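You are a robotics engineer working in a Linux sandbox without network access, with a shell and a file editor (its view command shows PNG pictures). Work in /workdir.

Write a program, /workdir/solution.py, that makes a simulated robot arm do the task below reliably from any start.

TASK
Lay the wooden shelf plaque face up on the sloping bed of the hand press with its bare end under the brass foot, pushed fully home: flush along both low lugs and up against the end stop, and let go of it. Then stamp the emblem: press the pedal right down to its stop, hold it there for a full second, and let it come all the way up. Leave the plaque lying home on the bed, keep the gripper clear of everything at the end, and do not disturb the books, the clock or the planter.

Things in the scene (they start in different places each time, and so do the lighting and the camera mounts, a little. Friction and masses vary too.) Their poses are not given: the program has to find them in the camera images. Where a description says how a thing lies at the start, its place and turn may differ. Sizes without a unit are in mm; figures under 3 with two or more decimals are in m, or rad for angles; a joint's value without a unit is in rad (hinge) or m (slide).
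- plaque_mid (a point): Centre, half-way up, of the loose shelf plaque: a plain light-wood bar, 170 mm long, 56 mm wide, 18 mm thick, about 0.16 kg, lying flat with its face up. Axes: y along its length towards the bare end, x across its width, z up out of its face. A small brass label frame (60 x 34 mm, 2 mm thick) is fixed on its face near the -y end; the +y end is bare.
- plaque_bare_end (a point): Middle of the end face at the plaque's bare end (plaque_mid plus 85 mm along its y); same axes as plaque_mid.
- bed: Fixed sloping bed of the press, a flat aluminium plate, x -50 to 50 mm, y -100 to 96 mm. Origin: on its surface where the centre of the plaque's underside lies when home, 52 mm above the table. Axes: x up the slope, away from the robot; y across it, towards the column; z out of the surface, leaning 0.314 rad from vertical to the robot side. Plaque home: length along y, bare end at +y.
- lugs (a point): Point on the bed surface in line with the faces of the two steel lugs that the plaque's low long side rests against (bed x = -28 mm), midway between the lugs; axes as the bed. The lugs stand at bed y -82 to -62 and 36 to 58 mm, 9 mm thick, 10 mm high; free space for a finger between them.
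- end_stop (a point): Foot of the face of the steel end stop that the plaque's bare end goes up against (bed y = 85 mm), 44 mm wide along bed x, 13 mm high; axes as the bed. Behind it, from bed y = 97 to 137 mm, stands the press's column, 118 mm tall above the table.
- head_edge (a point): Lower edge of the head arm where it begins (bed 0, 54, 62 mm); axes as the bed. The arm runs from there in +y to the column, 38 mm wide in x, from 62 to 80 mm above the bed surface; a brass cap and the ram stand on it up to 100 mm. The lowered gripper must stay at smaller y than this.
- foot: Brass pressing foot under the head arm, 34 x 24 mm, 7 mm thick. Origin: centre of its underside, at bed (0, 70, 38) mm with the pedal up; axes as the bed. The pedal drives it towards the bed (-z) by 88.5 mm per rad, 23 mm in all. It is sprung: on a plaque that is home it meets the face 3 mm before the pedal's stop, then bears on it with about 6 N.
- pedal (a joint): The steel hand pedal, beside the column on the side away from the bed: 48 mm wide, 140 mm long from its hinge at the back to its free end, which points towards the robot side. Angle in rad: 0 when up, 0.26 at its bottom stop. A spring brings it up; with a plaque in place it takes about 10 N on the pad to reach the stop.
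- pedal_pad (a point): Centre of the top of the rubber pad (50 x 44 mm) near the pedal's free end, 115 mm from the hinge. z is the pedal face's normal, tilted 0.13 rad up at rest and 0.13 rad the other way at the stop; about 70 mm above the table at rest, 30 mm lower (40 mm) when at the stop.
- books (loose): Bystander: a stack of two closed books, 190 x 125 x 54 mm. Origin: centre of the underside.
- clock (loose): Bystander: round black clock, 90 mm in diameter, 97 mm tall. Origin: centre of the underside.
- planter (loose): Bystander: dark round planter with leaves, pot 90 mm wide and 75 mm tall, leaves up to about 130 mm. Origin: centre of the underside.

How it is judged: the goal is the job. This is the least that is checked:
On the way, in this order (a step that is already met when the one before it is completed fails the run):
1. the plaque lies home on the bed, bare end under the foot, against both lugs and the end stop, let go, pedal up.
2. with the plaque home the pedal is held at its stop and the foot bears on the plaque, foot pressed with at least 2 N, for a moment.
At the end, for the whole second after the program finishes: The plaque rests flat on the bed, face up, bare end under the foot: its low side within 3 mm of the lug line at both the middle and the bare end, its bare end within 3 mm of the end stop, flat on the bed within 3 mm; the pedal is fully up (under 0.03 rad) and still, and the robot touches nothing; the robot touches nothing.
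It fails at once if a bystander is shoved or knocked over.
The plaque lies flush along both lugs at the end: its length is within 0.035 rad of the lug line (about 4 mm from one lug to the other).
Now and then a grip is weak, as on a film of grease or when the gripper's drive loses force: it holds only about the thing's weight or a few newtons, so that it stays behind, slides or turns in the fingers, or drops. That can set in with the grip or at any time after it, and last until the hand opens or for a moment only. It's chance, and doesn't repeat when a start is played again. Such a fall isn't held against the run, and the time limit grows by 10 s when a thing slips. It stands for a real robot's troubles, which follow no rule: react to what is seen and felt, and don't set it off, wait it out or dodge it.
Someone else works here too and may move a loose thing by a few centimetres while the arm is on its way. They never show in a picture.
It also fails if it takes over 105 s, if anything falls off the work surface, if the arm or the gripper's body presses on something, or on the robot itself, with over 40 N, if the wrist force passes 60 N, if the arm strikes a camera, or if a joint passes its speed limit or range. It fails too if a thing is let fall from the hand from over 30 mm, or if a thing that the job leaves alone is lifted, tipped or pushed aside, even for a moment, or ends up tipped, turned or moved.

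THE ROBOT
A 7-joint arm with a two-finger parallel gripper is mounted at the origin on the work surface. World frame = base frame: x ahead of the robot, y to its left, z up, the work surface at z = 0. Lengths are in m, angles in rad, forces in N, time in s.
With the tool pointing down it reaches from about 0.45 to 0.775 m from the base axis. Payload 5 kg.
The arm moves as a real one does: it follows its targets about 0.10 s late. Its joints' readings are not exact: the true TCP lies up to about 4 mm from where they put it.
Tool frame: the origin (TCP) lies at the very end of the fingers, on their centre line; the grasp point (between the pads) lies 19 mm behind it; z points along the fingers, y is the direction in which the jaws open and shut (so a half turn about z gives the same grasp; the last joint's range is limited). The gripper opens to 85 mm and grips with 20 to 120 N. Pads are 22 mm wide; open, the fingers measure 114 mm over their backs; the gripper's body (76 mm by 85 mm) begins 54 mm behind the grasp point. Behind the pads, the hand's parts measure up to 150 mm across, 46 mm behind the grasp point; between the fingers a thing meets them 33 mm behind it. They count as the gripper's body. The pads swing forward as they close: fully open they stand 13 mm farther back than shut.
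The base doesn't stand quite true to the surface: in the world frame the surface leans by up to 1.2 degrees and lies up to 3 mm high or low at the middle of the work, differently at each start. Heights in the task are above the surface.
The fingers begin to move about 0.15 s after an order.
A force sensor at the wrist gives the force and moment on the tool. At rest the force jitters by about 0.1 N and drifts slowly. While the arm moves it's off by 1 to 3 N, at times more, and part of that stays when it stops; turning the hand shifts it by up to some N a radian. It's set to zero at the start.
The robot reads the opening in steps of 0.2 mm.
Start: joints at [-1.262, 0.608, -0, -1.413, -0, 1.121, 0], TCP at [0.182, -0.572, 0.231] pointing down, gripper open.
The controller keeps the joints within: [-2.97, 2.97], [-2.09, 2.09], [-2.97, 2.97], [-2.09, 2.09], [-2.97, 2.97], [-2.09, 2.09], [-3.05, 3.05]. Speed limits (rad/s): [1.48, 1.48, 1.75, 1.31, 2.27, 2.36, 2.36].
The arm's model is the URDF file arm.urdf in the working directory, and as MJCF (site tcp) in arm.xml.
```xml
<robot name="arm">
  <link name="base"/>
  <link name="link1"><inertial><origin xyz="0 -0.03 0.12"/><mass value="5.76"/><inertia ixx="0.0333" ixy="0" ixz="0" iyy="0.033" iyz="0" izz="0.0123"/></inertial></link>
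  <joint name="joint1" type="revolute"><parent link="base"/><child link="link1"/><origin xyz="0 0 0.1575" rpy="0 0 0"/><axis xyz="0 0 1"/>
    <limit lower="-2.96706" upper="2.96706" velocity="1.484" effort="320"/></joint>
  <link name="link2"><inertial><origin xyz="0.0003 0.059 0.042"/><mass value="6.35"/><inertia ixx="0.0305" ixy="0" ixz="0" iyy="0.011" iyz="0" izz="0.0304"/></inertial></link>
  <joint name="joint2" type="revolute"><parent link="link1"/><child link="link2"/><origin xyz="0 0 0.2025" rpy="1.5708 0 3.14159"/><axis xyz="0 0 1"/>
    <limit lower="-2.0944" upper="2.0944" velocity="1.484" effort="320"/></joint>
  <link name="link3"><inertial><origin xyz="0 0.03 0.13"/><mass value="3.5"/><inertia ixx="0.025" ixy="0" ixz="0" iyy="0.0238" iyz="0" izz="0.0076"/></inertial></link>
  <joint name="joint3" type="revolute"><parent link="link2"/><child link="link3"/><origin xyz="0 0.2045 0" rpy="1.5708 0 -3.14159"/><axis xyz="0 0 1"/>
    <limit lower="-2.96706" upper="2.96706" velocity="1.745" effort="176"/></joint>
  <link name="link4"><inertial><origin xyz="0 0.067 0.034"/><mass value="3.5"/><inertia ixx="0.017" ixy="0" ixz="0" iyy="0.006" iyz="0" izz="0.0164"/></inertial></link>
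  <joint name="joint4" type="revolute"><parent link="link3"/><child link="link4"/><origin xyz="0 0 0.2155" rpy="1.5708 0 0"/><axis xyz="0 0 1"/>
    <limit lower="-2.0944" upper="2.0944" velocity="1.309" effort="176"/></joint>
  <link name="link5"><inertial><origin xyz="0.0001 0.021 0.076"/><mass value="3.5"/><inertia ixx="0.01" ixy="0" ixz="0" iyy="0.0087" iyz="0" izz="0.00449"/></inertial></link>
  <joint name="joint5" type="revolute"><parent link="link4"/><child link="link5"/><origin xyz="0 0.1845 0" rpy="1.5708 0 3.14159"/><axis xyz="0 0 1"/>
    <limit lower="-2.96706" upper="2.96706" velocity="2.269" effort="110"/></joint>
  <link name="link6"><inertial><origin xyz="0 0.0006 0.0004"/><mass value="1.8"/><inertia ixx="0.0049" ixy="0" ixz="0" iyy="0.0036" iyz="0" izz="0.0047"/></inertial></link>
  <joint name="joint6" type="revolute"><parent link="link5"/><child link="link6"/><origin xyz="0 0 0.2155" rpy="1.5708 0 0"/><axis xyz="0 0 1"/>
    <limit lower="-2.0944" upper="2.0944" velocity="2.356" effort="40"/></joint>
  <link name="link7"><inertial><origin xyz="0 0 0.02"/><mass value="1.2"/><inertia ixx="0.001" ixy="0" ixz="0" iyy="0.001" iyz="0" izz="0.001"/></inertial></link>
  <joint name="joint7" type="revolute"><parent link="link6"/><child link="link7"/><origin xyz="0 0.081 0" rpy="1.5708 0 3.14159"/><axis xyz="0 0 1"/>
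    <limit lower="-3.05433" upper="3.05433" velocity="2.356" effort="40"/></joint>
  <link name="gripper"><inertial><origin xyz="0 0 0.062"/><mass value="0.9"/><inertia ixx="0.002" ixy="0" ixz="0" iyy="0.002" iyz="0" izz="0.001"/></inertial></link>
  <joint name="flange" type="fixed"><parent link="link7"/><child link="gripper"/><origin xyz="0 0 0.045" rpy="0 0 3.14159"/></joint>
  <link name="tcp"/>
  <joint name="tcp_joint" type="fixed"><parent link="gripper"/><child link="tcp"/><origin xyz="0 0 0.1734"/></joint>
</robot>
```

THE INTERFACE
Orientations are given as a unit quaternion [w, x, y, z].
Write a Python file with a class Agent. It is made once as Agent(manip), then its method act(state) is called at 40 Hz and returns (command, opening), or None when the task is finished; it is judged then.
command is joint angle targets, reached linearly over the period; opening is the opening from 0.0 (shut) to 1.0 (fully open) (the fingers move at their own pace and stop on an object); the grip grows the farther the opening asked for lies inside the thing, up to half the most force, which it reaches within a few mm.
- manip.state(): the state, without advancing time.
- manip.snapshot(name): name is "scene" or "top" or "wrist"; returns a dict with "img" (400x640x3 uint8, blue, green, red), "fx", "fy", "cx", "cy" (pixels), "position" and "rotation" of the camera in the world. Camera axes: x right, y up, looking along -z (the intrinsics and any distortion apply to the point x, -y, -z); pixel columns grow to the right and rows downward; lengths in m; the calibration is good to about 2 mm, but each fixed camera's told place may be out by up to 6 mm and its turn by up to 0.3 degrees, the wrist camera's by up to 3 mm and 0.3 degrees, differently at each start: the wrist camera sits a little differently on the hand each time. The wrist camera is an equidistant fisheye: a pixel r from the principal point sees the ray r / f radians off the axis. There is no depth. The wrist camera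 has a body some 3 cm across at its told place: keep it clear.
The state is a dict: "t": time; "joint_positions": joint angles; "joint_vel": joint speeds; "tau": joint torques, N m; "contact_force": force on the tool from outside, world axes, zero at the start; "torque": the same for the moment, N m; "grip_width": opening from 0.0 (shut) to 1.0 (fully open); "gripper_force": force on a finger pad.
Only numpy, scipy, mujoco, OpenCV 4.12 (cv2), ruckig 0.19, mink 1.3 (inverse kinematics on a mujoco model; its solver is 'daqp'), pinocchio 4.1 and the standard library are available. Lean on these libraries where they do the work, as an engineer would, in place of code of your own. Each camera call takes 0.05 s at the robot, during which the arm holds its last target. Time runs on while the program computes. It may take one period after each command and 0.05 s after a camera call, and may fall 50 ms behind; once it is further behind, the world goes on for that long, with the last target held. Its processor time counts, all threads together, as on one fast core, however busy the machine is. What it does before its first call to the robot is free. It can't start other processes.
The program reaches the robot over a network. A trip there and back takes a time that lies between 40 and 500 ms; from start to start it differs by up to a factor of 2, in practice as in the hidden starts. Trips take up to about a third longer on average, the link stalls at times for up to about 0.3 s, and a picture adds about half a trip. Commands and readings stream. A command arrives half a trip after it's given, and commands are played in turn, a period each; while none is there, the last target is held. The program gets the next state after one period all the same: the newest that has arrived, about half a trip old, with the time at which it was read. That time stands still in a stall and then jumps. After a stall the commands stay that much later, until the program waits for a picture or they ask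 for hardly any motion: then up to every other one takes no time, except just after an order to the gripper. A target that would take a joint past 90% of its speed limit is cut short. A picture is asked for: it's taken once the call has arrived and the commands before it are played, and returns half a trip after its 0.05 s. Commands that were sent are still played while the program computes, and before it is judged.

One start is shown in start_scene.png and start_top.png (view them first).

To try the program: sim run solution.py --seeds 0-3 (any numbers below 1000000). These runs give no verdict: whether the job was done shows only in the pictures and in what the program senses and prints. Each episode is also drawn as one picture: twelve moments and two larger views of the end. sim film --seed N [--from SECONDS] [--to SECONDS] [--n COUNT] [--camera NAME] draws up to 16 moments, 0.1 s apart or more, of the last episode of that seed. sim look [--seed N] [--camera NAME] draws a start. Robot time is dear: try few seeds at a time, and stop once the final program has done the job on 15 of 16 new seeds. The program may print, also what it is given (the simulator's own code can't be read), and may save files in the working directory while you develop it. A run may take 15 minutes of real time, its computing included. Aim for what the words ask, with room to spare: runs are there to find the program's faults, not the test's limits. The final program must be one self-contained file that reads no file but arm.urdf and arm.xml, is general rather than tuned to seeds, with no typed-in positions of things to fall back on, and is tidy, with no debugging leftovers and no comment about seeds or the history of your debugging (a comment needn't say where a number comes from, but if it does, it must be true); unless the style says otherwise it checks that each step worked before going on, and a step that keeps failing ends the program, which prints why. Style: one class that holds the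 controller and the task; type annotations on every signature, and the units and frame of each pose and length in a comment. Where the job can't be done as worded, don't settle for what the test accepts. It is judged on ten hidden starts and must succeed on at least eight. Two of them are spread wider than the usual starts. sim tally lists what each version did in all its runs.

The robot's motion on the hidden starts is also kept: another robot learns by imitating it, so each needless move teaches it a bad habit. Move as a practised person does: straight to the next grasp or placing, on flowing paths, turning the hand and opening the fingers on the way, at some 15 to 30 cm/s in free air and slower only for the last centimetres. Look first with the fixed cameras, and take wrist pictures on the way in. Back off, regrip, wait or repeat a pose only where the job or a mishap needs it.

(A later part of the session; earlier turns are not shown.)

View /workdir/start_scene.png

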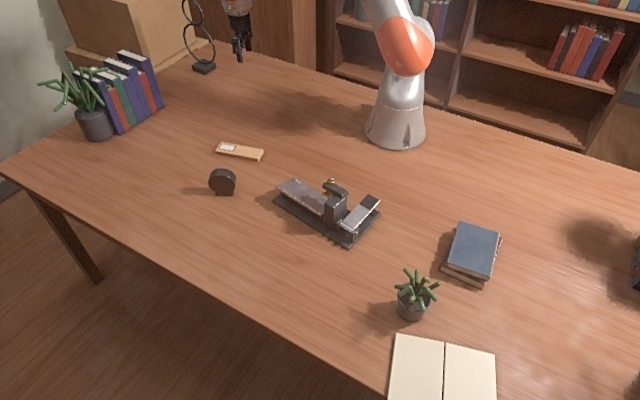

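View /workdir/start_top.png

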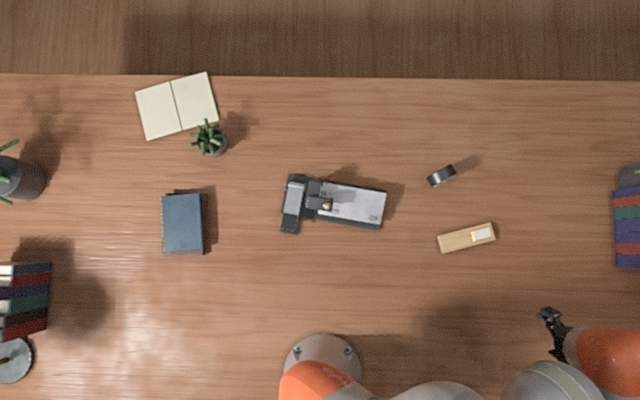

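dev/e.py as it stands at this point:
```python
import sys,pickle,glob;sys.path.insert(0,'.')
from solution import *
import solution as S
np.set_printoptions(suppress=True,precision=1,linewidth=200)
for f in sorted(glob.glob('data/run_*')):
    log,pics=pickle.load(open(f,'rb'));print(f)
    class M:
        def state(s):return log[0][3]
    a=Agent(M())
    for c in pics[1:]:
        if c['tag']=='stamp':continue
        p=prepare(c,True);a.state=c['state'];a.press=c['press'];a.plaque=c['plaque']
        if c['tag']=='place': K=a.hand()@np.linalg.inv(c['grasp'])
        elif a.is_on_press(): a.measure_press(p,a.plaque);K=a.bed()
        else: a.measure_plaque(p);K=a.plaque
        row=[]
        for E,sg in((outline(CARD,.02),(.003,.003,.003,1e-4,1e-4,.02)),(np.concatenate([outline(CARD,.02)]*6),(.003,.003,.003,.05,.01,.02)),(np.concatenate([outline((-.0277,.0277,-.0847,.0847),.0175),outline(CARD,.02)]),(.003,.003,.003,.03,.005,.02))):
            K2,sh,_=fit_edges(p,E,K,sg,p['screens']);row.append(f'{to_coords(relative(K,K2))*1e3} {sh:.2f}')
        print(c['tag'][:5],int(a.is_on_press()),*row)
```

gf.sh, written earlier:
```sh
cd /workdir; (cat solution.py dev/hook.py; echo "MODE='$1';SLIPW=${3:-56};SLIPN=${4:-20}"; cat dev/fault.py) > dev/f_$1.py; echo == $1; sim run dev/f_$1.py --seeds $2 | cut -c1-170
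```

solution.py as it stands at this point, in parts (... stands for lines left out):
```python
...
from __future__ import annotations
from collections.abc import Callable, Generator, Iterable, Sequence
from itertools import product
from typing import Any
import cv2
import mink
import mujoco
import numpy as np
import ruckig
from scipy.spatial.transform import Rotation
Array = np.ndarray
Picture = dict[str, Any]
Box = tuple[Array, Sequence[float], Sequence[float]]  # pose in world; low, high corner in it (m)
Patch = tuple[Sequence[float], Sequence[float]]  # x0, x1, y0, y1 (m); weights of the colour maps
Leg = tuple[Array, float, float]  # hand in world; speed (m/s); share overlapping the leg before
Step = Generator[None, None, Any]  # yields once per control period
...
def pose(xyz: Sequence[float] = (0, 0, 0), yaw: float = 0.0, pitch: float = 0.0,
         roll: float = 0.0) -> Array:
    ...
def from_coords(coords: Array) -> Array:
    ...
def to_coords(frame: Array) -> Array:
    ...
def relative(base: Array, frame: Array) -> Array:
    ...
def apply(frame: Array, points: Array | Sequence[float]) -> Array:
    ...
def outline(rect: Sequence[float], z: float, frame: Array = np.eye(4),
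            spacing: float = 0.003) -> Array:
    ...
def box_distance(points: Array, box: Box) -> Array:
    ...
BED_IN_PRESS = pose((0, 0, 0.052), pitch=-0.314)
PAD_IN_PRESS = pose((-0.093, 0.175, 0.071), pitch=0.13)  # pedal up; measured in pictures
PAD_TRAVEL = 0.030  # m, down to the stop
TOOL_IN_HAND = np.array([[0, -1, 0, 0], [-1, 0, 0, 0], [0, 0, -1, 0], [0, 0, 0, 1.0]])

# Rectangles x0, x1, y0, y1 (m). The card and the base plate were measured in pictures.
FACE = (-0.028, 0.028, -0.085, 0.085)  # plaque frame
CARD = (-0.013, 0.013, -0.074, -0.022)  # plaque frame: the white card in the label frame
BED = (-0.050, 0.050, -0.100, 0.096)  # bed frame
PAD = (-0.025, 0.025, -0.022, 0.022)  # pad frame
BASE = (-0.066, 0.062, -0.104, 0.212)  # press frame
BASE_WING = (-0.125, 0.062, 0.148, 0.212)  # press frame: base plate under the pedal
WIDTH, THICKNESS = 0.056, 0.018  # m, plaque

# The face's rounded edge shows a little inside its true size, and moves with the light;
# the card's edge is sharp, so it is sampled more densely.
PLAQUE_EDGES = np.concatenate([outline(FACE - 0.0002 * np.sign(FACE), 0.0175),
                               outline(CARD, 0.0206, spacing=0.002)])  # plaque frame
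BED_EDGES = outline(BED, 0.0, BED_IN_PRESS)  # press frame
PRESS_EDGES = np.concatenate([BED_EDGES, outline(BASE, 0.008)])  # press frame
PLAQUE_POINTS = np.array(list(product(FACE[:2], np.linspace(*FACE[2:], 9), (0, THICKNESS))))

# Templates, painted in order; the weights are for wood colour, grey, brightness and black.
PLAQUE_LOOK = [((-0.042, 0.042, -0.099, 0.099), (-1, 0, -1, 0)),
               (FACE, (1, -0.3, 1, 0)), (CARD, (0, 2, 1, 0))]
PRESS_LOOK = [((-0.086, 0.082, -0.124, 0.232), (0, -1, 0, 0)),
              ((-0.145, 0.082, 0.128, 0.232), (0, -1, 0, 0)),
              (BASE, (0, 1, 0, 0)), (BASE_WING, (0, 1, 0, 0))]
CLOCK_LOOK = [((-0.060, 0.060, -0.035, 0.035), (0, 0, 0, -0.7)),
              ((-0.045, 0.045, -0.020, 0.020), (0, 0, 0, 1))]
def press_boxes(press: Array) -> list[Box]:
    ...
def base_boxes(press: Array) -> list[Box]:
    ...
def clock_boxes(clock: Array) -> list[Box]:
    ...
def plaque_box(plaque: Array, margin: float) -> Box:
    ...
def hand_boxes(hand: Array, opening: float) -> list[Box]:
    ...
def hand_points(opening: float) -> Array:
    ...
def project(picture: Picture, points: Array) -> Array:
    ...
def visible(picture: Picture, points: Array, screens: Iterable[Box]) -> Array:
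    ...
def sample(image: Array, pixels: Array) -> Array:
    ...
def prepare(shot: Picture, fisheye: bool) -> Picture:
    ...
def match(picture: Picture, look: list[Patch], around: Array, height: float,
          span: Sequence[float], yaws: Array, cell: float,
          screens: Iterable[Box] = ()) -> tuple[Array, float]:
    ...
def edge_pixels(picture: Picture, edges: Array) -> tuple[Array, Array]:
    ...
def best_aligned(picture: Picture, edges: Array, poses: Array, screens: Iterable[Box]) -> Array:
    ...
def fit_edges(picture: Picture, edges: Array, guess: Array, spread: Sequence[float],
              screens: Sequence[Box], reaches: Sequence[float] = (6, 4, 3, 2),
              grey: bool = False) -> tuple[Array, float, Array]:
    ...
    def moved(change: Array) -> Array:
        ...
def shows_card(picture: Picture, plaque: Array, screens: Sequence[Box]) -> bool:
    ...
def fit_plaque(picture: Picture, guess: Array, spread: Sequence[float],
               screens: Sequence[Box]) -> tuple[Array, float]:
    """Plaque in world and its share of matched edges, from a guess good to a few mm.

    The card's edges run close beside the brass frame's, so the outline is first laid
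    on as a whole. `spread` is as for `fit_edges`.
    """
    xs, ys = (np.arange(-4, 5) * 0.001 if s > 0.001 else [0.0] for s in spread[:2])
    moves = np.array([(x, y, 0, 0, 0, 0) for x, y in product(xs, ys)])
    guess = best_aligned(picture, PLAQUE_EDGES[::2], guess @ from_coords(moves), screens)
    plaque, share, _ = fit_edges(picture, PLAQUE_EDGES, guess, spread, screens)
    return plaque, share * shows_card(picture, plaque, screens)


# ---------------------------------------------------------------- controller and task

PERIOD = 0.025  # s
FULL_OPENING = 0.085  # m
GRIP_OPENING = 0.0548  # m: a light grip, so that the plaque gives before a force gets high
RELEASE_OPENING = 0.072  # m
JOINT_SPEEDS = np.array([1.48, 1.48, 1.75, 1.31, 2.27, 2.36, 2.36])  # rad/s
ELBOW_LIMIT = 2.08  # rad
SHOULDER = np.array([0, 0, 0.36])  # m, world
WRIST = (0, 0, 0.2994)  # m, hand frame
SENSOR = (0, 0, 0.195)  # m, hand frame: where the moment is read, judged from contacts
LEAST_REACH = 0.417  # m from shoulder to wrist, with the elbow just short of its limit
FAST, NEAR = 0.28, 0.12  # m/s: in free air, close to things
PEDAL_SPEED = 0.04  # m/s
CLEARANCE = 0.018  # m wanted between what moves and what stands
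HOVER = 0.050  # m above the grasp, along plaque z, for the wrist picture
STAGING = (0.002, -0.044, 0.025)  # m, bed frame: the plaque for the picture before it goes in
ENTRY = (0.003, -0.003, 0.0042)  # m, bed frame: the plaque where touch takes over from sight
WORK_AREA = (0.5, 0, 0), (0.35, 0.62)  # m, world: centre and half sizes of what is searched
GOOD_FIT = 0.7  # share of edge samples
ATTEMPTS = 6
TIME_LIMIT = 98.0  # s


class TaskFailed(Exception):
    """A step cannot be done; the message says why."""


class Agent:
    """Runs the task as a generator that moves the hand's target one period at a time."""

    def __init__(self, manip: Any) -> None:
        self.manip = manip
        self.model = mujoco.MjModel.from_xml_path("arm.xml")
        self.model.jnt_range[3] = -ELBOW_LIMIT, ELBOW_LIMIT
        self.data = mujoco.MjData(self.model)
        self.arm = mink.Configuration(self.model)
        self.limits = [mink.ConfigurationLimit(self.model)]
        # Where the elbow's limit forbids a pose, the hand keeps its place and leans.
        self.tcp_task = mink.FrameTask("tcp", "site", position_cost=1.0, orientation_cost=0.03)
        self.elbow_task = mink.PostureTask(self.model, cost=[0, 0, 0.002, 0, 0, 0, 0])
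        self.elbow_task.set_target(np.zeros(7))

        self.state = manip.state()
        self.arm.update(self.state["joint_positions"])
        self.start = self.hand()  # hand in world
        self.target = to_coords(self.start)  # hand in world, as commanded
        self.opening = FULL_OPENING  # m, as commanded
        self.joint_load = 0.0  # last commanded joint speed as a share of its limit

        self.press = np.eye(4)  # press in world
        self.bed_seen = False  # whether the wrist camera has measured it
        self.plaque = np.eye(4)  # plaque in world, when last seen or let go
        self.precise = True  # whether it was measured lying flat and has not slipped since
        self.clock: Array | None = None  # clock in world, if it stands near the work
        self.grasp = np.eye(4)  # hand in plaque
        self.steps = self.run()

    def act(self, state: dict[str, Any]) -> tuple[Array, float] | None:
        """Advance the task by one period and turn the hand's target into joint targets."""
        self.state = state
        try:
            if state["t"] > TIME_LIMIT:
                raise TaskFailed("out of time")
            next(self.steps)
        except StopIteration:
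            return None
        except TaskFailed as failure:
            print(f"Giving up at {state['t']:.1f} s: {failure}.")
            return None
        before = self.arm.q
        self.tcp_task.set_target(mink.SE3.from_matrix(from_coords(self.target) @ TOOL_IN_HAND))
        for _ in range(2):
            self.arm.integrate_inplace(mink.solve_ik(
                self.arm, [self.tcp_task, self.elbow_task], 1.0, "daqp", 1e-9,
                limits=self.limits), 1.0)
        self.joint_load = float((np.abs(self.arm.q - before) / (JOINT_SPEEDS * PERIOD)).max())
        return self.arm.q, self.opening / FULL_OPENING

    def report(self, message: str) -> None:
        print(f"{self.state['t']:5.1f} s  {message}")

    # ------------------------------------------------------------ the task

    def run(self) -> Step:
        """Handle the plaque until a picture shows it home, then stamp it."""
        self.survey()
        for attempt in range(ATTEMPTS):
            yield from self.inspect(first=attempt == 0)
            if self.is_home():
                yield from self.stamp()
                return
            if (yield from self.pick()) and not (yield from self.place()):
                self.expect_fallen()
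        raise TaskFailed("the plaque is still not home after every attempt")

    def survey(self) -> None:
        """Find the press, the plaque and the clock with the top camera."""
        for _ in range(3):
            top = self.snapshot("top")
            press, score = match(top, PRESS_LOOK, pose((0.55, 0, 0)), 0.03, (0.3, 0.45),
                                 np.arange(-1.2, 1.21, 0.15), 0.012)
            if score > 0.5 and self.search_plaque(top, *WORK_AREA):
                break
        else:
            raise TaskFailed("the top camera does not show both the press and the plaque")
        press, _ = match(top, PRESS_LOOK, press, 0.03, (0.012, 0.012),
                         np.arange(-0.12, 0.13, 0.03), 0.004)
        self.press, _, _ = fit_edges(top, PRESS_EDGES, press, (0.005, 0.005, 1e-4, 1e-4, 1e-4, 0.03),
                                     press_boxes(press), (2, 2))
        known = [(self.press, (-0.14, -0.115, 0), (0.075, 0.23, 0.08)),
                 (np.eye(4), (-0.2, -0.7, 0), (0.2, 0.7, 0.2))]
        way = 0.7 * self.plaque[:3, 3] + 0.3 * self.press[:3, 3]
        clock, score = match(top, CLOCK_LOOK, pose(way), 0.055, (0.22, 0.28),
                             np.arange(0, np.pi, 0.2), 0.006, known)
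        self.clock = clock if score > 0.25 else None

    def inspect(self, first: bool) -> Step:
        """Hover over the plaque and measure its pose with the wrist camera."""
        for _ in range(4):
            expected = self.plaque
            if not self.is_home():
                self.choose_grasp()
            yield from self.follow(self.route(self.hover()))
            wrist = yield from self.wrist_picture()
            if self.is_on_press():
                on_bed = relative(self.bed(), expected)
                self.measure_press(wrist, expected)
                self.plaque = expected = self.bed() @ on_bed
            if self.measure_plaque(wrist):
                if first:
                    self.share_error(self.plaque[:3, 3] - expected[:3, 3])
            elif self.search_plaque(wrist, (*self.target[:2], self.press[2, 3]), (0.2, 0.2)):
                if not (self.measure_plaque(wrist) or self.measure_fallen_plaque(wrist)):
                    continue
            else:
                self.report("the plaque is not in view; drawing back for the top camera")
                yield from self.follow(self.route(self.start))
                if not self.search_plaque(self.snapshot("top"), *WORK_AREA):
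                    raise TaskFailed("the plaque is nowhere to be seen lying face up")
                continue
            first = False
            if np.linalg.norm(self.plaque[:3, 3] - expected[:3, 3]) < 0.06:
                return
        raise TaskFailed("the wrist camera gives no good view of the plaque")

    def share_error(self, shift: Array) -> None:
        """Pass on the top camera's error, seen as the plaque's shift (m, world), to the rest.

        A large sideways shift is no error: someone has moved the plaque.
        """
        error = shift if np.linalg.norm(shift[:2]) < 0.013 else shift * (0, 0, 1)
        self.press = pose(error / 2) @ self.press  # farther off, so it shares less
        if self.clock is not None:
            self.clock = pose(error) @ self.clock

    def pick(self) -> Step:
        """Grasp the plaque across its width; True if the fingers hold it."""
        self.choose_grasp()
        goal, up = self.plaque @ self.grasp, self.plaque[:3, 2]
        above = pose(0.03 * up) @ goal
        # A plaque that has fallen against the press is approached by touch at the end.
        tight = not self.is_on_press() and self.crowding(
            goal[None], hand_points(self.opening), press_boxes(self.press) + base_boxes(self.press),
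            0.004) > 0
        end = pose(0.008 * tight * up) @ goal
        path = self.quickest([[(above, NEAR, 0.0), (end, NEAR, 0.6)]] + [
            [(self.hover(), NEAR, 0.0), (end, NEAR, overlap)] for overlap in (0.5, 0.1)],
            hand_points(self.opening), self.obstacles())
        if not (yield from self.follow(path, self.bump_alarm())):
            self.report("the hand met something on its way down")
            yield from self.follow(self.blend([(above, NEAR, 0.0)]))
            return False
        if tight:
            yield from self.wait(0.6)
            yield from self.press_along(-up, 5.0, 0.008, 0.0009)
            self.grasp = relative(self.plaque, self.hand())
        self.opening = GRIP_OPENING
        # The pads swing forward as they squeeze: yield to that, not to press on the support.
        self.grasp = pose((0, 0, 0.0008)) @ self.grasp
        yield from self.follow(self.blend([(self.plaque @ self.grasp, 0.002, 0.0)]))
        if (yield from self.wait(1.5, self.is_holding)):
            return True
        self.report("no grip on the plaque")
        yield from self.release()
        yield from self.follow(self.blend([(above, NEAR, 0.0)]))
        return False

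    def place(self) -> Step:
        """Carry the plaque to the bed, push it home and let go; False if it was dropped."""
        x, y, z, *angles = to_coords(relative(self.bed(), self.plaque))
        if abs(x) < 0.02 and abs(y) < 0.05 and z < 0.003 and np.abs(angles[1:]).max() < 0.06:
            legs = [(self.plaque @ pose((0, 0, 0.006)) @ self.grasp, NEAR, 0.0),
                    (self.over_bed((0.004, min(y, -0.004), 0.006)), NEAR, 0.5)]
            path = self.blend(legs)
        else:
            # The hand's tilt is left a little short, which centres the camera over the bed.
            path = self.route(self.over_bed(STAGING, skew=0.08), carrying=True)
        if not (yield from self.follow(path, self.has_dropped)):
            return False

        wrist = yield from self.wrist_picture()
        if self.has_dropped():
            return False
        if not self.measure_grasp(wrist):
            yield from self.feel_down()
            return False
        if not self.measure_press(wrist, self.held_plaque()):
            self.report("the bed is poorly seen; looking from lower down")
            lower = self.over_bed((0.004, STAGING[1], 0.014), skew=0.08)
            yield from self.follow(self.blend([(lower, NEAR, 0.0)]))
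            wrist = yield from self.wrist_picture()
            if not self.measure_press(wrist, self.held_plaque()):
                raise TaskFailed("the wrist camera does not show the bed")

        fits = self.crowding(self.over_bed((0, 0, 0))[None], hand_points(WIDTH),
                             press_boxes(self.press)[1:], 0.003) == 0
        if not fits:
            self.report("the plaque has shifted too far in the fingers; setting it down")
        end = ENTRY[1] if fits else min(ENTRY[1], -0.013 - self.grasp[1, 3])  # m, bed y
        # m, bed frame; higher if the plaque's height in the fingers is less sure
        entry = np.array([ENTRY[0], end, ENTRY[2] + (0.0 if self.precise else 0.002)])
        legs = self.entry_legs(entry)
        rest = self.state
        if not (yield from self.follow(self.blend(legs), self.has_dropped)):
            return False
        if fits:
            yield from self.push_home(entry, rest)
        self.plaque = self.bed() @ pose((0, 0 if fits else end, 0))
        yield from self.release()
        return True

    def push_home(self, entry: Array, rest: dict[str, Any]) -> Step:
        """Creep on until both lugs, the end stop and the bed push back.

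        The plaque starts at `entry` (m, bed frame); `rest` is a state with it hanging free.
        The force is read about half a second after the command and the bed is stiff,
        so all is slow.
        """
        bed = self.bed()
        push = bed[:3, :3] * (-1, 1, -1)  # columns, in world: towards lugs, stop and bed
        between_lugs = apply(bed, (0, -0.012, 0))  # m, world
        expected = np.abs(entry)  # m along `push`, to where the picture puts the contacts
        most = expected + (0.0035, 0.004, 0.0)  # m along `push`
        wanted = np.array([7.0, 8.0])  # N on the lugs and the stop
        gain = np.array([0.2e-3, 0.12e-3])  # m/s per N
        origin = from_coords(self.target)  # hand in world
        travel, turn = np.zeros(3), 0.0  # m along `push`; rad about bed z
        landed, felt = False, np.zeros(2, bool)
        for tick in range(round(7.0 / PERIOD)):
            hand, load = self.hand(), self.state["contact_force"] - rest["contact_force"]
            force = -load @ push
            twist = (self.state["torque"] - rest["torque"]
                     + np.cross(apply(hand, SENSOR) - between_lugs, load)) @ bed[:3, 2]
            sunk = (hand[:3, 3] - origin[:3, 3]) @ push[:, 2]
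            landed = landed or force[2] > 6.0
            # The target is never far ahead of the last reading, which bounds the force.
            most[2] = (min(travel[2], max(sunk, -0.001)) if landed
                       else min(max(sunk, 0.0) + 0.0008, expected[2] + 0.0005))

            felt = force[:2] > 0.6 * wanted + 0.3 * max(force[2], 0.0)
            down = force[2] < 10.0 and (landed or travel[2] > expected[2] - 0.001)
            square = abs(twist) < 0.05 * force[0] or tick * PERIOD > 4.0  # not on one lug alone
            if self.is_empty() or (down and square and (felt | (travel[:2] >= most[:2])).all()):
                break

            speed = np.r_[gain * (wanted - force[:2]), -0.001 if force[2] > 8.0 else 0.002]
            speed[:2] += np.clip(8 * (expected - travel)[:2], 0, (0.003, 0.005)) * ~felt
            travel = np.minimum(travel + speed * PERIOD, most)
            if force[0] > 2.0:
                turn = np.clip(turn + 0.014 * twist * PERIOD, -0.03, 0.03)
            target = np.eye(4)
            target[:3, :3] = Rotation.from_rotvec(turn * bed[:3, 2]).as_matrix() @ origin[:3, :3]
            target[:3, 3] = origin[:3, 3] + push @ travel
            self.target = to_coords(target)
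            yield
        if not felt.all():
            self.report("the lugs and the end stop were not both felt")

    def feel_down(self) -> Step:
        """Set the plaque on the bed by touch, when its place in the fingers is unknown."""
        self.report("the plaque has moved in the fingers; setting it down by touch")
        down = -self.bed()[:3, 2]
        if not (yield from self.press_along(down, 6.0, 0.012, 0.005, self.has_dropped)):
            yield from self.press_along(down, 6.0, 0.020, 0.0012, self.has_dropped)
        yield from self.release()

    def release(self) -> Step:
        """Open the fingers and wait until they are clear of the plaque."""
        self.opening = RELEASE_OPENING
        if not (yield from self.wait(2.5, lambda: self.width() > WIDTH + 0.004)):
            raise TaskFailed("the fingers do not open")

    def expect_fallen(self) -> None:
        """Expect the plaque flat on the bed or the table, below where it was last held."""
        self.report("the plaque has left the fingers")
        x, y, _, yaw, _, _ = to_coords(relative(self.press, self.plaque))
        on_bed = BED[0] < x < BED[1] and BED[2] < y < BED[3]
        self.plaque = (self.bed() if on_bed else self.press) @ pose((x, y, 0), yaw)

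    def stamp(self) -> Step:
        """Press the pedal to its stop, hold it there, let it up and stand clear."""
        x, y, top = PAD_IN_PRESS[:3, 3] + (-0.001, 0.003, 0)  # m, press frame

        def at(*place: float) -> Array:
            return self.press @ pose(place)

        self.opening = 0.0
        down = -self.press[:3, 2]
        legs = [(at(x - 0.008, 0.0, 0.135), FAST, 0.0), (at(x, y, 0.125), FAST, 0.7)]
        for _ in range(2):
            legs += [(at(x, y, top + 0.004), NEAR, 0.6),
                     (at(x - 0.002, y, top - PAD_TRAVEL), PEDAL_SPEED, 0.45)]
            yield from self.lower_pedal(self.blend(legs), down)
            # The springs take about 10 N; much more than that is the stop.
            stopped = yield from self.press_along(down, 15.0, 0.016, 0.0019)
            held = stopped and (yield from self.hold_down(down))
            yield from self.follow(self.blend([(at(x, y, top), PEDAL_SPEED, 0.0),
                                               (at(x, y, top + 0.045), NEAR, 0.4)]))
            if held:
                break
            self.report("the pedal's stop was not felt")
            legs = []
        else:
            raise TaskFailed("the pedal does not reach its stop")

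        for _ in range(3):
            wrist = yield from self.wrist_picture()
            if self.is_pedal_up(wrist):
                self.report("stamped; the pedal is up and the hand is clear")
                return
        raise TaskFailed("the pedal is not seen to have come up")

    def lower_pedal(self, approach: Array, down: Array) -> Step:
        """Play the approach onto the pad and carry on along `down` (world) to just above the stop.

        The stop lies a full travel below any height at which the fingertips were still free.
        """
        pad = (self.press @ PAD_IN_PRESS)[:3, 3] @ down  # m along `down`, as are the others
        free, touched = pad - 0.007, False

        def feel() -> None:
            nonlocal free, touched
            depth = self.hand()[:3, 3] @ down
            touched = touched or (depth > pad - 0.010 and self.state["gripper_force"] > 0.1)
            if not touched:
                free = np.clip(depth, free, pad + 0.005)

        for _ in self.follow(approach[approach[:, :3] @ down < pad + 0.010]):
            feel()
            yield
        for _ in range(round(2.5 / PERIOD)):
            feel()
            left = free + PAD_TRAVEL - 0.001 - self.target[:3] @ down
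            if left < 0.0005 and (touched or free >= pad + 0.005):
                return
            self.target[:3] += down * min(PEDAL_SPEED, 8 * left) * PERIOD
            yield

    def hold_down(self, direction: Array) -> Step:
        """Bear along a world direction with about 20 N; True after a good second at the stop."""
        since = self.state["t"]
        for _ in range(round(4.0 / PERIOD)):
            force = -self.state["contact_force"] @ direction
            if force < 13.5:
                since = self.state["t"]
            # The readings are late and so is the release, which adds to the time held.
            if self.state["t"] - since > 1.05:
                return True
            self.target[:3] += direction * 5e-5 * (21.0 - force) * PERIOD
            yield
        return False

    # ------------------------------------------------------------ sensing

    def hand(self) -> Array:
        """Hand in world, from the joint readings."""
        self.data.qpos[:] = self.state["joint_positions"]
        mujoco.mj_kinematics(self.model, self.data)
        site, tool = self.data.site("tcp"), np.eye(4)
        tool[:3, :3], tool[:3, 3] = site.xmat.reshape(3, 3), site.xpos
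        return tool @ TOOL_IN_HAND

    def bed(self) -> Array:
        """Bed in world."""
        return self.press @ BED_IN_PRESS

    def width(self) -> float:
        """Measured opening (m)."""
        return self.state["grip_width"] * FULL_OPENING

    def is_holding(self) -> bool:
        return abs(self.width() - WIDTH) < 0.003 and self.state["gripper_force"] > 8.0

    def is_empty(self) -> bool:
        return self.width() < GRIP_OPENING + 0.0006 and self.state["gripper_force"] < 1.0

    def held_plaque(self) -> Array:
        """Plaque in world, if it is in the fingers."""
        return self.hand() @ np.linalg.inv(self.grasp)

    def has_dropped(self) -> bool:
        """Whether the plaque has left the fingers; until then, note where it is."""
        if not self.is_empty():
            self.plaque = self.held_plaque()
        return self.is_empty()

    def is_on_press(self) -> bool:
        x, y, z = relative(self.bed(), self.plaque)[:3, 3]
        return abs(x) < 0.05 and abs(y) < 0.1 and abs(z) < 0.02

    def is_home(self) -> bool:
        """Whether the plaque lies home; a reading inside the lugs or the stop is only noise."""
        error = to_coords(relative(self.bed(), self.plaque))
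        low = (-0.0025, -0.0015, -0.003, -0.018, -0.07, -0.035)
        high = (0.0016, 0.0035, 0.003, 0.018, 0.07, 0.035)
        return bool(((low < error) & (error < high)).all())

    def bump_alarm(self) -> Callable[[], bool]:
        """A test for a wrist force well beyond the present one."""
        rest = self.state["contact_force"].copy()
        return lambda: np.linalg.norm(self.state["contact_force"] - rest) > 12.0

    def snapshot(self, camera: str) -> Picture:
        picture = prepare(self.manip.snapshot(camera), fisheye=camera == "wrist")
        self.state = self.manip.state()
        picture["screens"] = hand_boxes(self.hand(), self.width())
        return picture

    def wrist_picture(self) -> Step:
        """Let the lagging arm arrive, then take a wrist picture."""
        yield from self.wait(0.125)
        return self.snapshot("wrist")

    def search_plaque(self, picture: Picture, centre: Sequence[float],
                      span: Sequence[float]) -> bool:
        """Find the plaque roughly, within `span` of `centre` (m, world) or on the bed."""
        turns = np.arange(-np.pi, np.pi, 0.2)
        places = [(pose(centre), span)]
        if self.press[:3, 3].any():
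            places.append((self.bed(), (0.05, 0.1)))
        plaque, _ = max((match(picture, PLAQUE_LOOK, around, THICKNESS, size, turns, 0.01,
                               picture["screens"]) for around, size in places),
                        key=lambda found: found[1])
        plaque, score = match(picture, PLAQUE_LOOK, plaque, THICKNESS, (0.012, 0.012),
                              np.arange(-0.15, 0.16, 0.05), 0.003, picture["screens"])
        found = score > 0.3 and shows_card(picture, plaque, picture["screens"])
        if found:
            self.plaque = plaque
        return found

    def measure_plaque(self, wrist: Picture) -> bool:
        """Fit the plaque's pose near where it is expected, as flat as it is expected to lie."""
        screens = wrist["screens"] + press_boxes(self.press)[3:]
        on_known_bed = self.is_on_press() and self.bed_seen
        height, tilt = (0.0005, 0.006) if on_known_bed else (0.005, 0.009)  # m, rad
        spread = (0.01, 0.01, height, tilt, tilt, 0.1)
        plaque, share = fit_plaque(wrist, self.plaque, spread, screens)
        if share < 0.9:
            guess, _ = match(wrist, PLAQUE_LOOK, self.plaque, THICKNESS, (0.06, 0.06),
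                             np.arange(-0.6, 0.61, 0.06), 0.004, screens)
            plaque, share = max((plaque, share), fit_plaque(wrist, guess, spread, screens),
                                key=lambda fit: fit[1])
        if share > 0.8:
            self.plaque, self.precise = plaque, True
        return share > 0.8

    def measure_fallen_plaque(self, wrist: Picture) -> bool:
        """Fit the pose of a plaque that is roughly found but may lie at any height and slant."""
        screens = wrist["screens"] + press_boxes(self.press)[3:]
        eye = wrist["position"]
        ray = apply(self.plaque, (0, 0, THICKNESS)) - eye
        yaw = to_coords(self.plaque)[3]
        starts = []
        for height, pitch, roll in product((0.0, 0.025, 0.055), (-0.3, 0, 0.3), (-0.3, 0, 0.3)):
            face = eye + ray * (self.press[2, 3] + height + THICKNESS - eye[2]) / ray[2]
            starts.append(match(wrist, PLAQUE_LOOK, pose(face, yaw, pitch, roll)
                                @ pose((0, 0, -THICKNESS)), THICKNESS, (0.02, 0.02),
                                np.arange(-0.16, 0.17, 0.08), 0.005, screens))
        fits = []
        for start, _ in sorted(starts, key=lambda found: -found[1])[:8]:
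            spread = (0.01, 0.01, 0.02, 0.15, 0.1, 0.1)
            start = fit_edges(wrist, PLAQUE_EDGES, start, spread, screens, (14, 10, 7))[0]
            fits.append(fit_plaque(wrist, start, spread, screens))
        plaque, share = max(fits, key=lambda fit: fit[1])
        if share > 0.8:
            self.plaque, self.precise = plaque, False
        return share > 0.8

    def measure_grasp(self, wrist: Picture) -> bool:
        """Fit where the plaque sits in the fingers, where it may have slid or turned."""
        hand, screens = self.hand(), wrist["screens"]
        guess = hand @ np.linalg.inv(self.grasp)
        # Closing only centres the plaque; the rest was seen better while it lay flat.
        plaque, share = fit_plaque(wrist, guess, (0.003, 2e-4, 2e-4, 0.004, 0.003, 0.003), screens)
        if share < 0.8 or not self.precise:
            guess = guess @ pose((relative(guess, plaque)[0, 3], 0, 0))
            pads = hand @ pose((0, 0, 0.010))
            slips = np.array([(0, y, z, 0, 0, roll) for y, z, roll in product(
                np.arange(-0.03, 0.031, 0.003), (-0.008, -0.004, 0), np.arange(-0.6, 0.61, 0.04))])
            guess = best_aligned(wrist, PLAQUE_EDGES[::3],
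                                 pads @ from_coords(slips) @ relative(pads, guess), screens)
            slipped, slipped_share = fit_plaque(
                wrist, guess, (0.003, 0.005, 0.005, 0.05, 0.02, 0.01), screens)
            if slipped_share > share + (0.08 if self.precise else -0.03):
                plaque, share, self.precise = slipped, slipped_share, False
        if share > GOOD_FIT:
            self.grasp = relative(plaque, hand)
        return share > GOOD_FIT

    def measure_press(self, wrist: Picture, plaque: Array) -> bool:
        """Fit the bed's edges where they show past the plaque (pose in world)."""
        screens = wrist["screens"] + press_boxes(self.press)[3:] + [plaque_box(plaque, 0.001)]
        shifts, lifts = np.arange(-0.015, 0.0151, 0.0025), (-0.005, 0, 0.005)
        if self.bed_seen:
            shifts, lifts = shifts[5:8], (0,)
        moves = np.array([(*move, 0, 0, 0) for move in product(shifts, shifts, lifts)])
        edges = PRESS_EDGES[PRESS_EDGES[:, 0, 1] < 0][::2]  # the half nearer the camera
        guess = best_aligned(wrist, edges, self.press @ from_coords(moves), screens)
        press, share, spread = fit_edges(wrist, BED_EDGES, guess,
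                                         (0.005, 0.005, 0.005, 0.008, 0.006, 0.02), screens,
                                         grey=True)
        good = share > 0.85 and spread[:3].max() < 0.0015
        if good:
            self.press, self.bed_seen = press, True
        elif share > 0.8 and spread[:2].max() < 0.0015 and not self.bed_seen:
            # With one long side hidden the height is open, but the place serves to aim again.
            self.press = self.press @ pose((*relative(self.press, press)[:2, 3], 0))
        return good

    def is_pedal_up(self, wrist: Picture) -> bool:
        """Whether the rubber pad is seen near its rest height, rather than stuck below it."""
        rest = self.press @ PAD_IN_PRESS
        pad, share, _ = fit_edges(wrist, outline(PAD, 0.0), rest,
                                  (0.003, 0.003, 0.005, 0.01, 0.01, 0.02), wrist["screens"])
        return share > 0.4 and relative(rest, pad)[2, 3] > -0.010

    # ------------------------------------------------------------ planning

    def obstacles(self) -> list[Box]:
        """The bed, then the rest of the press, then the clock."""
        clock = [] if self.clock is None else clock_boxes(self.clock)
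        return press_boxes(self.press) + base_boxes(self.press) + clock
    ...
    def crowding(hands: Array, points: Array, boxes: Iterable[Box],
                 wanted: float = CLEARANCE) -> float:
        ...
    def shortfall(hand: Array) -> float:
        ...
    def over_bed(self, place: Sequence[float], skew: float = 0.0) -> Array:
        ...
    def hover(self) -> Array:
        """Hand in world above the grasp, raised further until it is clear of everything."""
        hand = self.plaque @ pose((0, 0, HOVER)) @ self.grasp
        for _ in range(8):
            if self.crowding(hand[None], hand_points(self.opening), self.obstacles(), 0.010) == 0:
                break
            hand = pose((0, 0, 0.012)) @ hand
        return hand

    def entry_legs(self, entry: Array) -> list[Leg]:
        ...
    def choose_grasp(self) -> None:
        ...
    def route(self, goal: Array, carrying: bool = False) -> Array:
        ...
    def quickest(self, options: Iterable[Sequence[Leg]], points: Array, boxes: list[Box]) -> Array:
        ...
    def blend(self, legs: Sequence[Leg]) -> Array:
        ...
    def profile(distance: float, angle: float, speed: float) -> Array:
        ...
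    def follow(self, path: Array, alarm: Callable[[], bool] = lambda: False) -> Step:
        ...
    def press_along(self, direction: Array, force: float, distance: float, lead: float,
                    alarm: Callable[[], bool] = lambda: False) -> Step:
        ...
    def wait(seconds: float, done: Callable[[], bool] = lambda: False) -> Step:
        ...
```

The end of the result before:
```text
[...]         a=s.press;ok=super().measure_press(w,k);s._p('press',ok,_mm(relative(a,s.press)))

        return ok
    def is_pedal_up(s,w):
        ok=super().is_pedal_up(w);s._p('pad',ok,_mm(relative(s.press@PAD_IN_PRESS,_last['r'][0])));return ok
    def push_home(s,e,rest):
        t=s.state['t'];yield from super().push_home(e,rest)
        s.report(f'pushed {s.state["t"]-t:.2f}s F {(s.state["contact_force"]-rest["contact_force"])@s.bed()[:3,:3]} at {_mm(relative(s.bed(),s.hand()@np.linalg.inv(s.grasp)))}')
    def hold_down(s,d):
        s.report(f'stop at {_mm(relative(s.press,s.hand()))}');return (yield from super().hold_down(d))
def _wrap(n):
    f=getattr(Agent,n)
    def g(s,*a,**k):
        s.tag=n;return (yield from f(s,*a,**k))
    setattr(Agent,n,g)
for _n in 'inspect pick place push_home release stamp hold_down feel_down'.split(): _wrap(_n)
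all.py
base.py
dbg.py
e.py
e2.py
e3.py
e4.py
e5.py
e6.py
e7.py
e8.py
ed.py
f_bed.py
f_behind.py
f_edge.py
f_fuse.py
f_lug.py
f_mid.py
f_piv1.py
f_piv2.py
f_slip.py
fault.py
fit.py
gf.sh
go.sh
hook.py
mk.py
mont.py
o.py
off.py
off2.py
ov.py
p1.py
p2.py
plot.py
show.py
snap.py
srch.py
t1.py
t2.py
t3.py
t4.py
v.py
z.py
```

```bash
cd /workdir && sed -n 812,832p solution.py; sed -n 1095,1110p solution.py; cat dev/fault.py; cat dev/e8.py; sim tally | tail -30
```

```text
            self.plaque = plaque
        return found

    def measure_plaque(self, wrist: Picture) -> bool:
        """Fit the plaque's pose near where it is expected, as flat as it is expected to lie."""
        screens = wrist["screens"] + press_boxes(self.press)[3:]
        on_known_bed = self.is_on_press() and self.bed_seen
        height, tilt = (0.0005, 0.006) if on_known_bed else (0.005, 0.009)  # m, rad
        spread = (0.01, 0.01, height, tilt, tilt, 0.1)
        plaque, share = fit_plaque(wrist, self.plaque, spread, screens)
        if share < 0.9:
            guess, _ = match(wrist, PLAQUE_LOOK, self.plaque, THICKNESS, (0.06, 0.06),
                             np.arange(-0.6, 0.61, 0.06), 0.004, screens)
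            plaque, share = max((plaque, share), fit_plaque(wrist, guess, spread, screens),
                                key=lambda fit: fit[1])
        if share > 0.8:
            self.plaque, self.precise = plaque, True
        return share > 0.8

    def measure_fallen_plaque(self, wrist: Picture) -> bool:
        """Fit the pose of a plaque that is roughly found but may lie at any height and slant."""
            if alarm() or reached > distance - 0.0005:
                break
            travel = max(travel, min(travel + 3 * lead * PERIOD, max(reached, 0) + lead, distance))
            self.target[:3] = origin + travel * direction
            yield
        return False

    @staticmethod
    def wait(seconds: float, done: Callable[[], bool] = lambda: False) -> Step:
        """Hold the target for some seconds; True as soon as `done` says so."""
        for _ in range(round(seconds / PERIOD)):
            if done():
                return True
            yield
        return False

_B=Agent
class Agent(_B):
    fk=None;fn=0
    def act(s,st):
        r=super().act(st)
        if r is None: return r
        q,o=r
        if s.tag=='place':
            s.fn+=1
            d=np.linalg.norm(relative(s.bed(),from_coords(s.target))[:2,3]-(0,-.05))
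            if s.fk is None and {'behind':s.fn>1,'mid':s.fn>32,'edge':d<.085,'bed':d<.012,'lug':d<.03,'slip':s.fn>25}.get(MODE,False): s.fk=0;s.report('FAULT '+MODE)
        if s.fk is not None:
            s.fk+=1
            if MODE=='slip':
                if s.fk<SLIPN:o=SLIPW/85
            elif s.fk<14:o=.059/.085
        return q,o
    def measure_press(s,w,k):
        first=not s.bed_seen;ok=super().measure_press(w,k)
        if MODE=='fuse' and first: s.press=pose(-.0055*s.bed()[:3,2])@s.press
        return ok
    pn=0
    def choose_grasp(s):
        super().choose_grasp()
        if MODE.startswith('piv') and s.tag=='pick' and s.pn==0: s.g0=s.grasp;s.grasp=pose((0,SLIPN*1e-3,.001+.011*abs(SLIPW)),roll=SLIPW)@s.grasp;s.pn=1
    def route(s,goal,carrying=False):
        if carrying and s.pn==1:
            s.pn=2;s.grasp=s.g0;goal=s.over_bed(STAGING,.08)
        return super().route(goal,carrying)
import sys,pickle,glob,time;sys.path.insert(0,'.')
from solution import *
np.set_printoptions(suppress=True,precision=1,linewidth=200)
log,pics=pickle.load(open(glob.glob(f'data/run_*470014277.pkl')[0],'rb'))
class M:
    def state(s):return pics[0]['state']
a=Agent(M());c=pics[-1];p=prepare(c,True);a.state=c['state'];p['screens']=hand_boxes(a.hand(),a.width());a.press=c['press'];a.plaque=c['plaque']
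cv2.imwrite('pics/m.png',cv2.resize(c['img'],None,fx=2,fy=2))
a.search_plaque(p,(*a.hand()[:2,3],a.press[2,3]),(.2,.2));print(a.measure_fallen_plaque(p),to_coords(relative(a.press,a.plaque))*1e3)
for fn in sorted(glob.glob('data/run_*')):
    log,pics=pickle.load(open(fn,'rb'));c=pics[-1]
    if c['tag']!='hold_down':continue
    p=prepare(c,True);a.state=c['state'];scr=hand_boxes(a.hand(),a.width());rest=c['press']@PAD_IN_PRESS;row=[]
    for E in (outline(PAD,0),outline((.025,.105,-.024,.024),-.002),outline((-.025,.105,-.023,.023),-.001)):
        E=E[E[:,0,0]<.1]
        T,sh,_=fit_edges(p,E,rest,(.003,.003,.004,.01,.01,.01),scr,(8,5,3,2));row.append(f'{relative(rest,T)[:3,3]*1e3} {sh:.2f}')
    print(*row)
versions 1-16: 44 runs
version 17, dev/f_slip.py: 1 runs, on seeds 25; peak wrist force 36 N, highest fall 12 mm, largest shift of a thing to be left alone 0 mm
version 18, dev/f_edge.py: 1 runs, on seeds 26; peak wrist force 7 N, highest fall 13 mm, largest shift of a thing to be left alone 0 mm
version 19, dev/f_lug.py: 1 runs, on seeds 27; peak wrist force 74 N, highest fall 9 mm, largest shift of a thing to be left alone 0 mm
version 20, dev/f_slip.py: 1 runs, on seeds 12; peak wrist force 32 N, highest fall 34 mm, largest shift of a thing to be left alone 0 mm
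version 21, dev/f_behind.py: 1 runs, on seeds 24; peak wrist force 35 N, highest fall 0 mm, largest shift of a thing to be left alone 0 mm
version 22, dev/f_lug.py: 1 runs, on seeds 27; peak wrist force 31 N, highest fall 9 mm, largest shift of a thing to be left alone 0 mm
version 23, dev/f_lug.py: 1 runs, on seeds 30; peak wrist force 71 N, highest fall 11 mm, largest shift of a thing to be left alone 0 mm
version 24, dev/f_piv1.py: 1 runs, on seeds 28; peak wrist force 31 N, highest fall 0 mm, largest shift of a thing to be left alone 0 mm
version 25, dev/f_piv2.py: 1 runs, on seeds 29; peak wrist force 32 N, highest fall 0 mm, largest shift of a thing to be left alone 0 mm
version 26, dev/f_lug.py: 1 runs, on seeds 30; peak wrist force 67 N, highest fall 11 mm, largest shift of a thing to be left alone 0 mm
version 27, dev/dbg.py: 2 runs, on seeds 6,130; peak wrist force 33 N, highest fall 0 mm, largest shift of a thing to be left alone 0 mm
version 28, dev/f_edge.py: 1 runs, on seeds 31; peak wrist force 33 N, highest fall 25 mm, largest shift of a thing to be left alone 0 mm
The program as it stands hasn't run.
```

```bash
cd /workdir && cat > /tmp/e.py <<'EOF'
exec(open('/workdir/dev/ed.py').read())
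rep('''        self.clock: Array | None''','''        self.fallen = False  # whether it has dropped since it was last grasped
        self.clock: Array | None''')
rep('''        self.report("the plaque has left the fingers")
''','''        self.report("the plaque has left the fingers")
        self.fallen = True
''')
rep('''        if (yield from self.wait(1.5, self.is_holding)):
            return True
''','''        if (yield from self.wait(1.5, self.is_holding)):
            self.fallen = False
            return True
''')
rep('''        if share < 0.9:
            guess, _ = match(wrist, PLAQUE_LOOK, self.plaque''','''        if share < 0.93:
            guess, _ = match(wrist, PLAQUE_LOOK, self.plaque''')
rep('''        if share > 0.8:
            self.plaque, self.precise = plaque, True
        return share > 0.8
''','''        # A fallen plaque may lie aslant and still match a flat one in part.
        good = share > (0.93 if self.fallen else 0.8)
        if good:
            self.plaque, self.precise = plaque, True
        return good
''')
between('''        # A plaque that has fallen against the press''','''        end = pose(0.008 * tight''','''        # A plaque that has fallen against the press is approached by touch at the end.
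        gap = np.inf if self.is_on_press() else self.gaps(
            goal[None], hand_points(self.opening), press_boxes(self.press) + base_boxes(self.press))[0]
        if gap < -0.004:
            raise TaskFailed("the plaque lies too close to the press for the fingers")
        tight = gap < 0.004
''')
between('''    @staticmethod
    def crowding''','''    @staticmethod
    def shortfall''','''    @staticmethod
    def gaps(hands: Array, points: Array, boxes: Iterable[Box]) -> Array:
        """Least distance (m) of `points` (m, hand frame) from the boxes, per hand pose in world."""
        world = apply(hands, points)
        return np.min([box_distance(world, box).min(-1) for box in boxes], axis=0)

    def crowding(self, hands: Array, points: Array, boxes: Iterable[Box],
                 wanted: float = CLEARANCE) -> float:
        """Cost of `gaps` below the wanted clearance (m); it rises steeply in the last 3 mm."""
        gaps = self.gaps(hands, points, boxes)
        return float(sum(np.square(np.maximum(1 - gaps / limit, 0)).sum()
                         for limit in (wanted, 0.003)))

''')
rep('''        fits = self.crowding(self.over_bed((0, 0, 0))[None], hand_points(WIDTH),
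                             press_boxes(self.press)[1:], 0.003) == 0
''','''        fits = self.gaps(self.over_bed((0, 0, 0))[None], hand_points(WIDTH),
                         press_boxes(self.press)[1:])[0] > 0.003
''')
rep('''            if self.crowding(hand[None], hand_points(self.opening), self.obstacles(), 0.010) == 0:''','''            if self.gaps(hand[None], hand_points(self.opening), self.obstacles())[0] > 0.010:''')
rep('''PAD = (-0.025, 0.025, -0.022, 0.022)  # pad frame
''','''PEDAL = (0.025, 0.105, -0.024, 0.024)  # pad frame: the steel face behind the pad
''')
between('''    def is_pedal_up''','''    # ------------------------------------------------------------ planning''','''    def is_pedal_up(self, wrist: Picture) -> bool:
        """Whether the pedal's face is seen near its rest height, rather than stuck below it."""
        rest = self.press @ PAD_IN_PRESS
        pad, share, _ = fit_edges(wrist, PEDAL_EDGES, rest, (0.003, 0.003, 0.004, 0.01, 0.01, 0.01),
                                  wrist["screens"], (8, 5, 3, 2))
        return share > 0.6 and relative(rest, pad)[2, 3] > -0.010

''')
rep('''PLAQUE_POINTS = ''','''PEDAL_EDGES = outline(PEDAL, -0.006)  # pad frame
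PEDAL_EDGES = PEDAL_EDGES[PEDAL_EDGES[:, 0, 0] < 0.1]  # without the hinge end
PLAQUE_POINTS = ''')
save()
EOF
python /tmp/e.py && cat > dev/e9.py <<'EOF'
import sys,pickle,glob,time;sys.path.insert(0,'.')
import solution
from solution import *
np.set_printoptions(suppress=True,precision=1,linewidth=200)
a=None
for fn in sorted(glob.glob('data/run_*')):
    log,pics=pickle.load(open(fn,'rb'));c=pics[-1]
    if c['tag']!='hold_down':continue
    class M:
        def state(s):return pics[0]['state']
    a=a or Agent(M())
    p=prepare(c,True);a.state=c['state'];p['screens']=hand_boxes(a.hand(),a.width());a.press=c['press'];rest=c['press']@PAD_IN_PRESS
    T,sh,_=fit_edges(p,PEDAL_EDGES,rest,(.003,.003,.004,.01,.01,.01),p['screens'],(8,5,3,2))
    print(a.is_pedal_up(p),relative(rest,T)[:3,3]*1e3,round(sh,2))
EOF
python dev/e9.py; bash dev/gf.sh lug 30
```

```text
True [2.  3.4 1.9] 1.0
True [ 3.   3.6 -1.1] 1.0
True [ 3.6  3.9 -1.9] 1.0
True [ 2.5  4.2 -3. ] 1.0
True [ 5.   4.9 -0.7] 1.0
True [ 3.6  4.5 -1.3] 1.0
True [2.1 4.  2.1] 1.0
True [ 3.2  5.5 -2. ] 1.0
True [ 3.5  5.6 -2.9] 1.0
True [3.8 5.3 1.2] 1.0
True [ 5.   5.6 -2.7] 1.0
True [2.9 3.4 1.2] 1.0
True [ 3.6  4.1 -0.9] 1.0
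True [2.8 3.8 0.2] 1.0
True [ 3.4  4.3 -2.2] 1.0
True [ 2.4  5.7 -1.8] 1.0
True [ 3.9  5.  -2.6] 1.0
True [ 3.6  5.5 -5.5] 1.0
True [ 4.4  4.5 -3.7] 1.0
True [ 5.4  4.7 -1.4] 1.0
True [ 4.3  4.6 -1.4] 1.0
True [ 3.6  4.5 -1.6] 1.0
True [ 4.   5.  -1.7] 1.0
True [ 1.9  3.5 -0. ] 1.0
True [ 3.2  3.9 -4.2] 1.0
True [ 3.1  4.2 -0.9] 1.0
True [ 3.1  4.4 -2.6] 1.0
True [ 5.4  3.7 -0.5] 1.0
True [4.3 5.4 0. ] 1.0
True [ 5.6  6.1 -0. ] 1.0
True [ 1.5  3.4 -0.7] 1.0
== lug
seed 30: stopped at 15.20 s: the force at the wrist passed 60 N (15.2 s, 0.55 s of it while the program computed)
  peaks (forces smoothed over 0.04 s; joint_speed as a share of its limit): {'wrist_N': 62.01, 'joint_speed': 0.48}
  printed:
    /workdir/data/run_1799217385800518148.pkl
      0.3 s  press [541.77  15.65  41.19] plaque [ 384.84 -185.35 -341.59] clock None
      3.4 s  plaque True [  4.43   0.91  -3.05 -36.4   -3.61  -4.49] share 0.99 sd [0.14 0.18 0.37 6.23 8.02 1.34] fits 1
      6.1 s  FAULT lug
      7.2 s  the plaque has left the fingers
      8.8 s  plaque True [-38.45  48.12  -1.84 105.59  -7.04 -10.78] share 0.98 sd [0.25 0.47 0.61 7.06 8.22 3.74] fits 2
     10.6 s  plaque True [ -0.81   0.12   0.22   3.32 -14.34   3.01] share 0.99 sd [0.15 0.24 0.41 7.06 8.04 1.85] fits 1
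seed 30 drawn, picture: /workdir/pics/film_58_30.png
1 run
```

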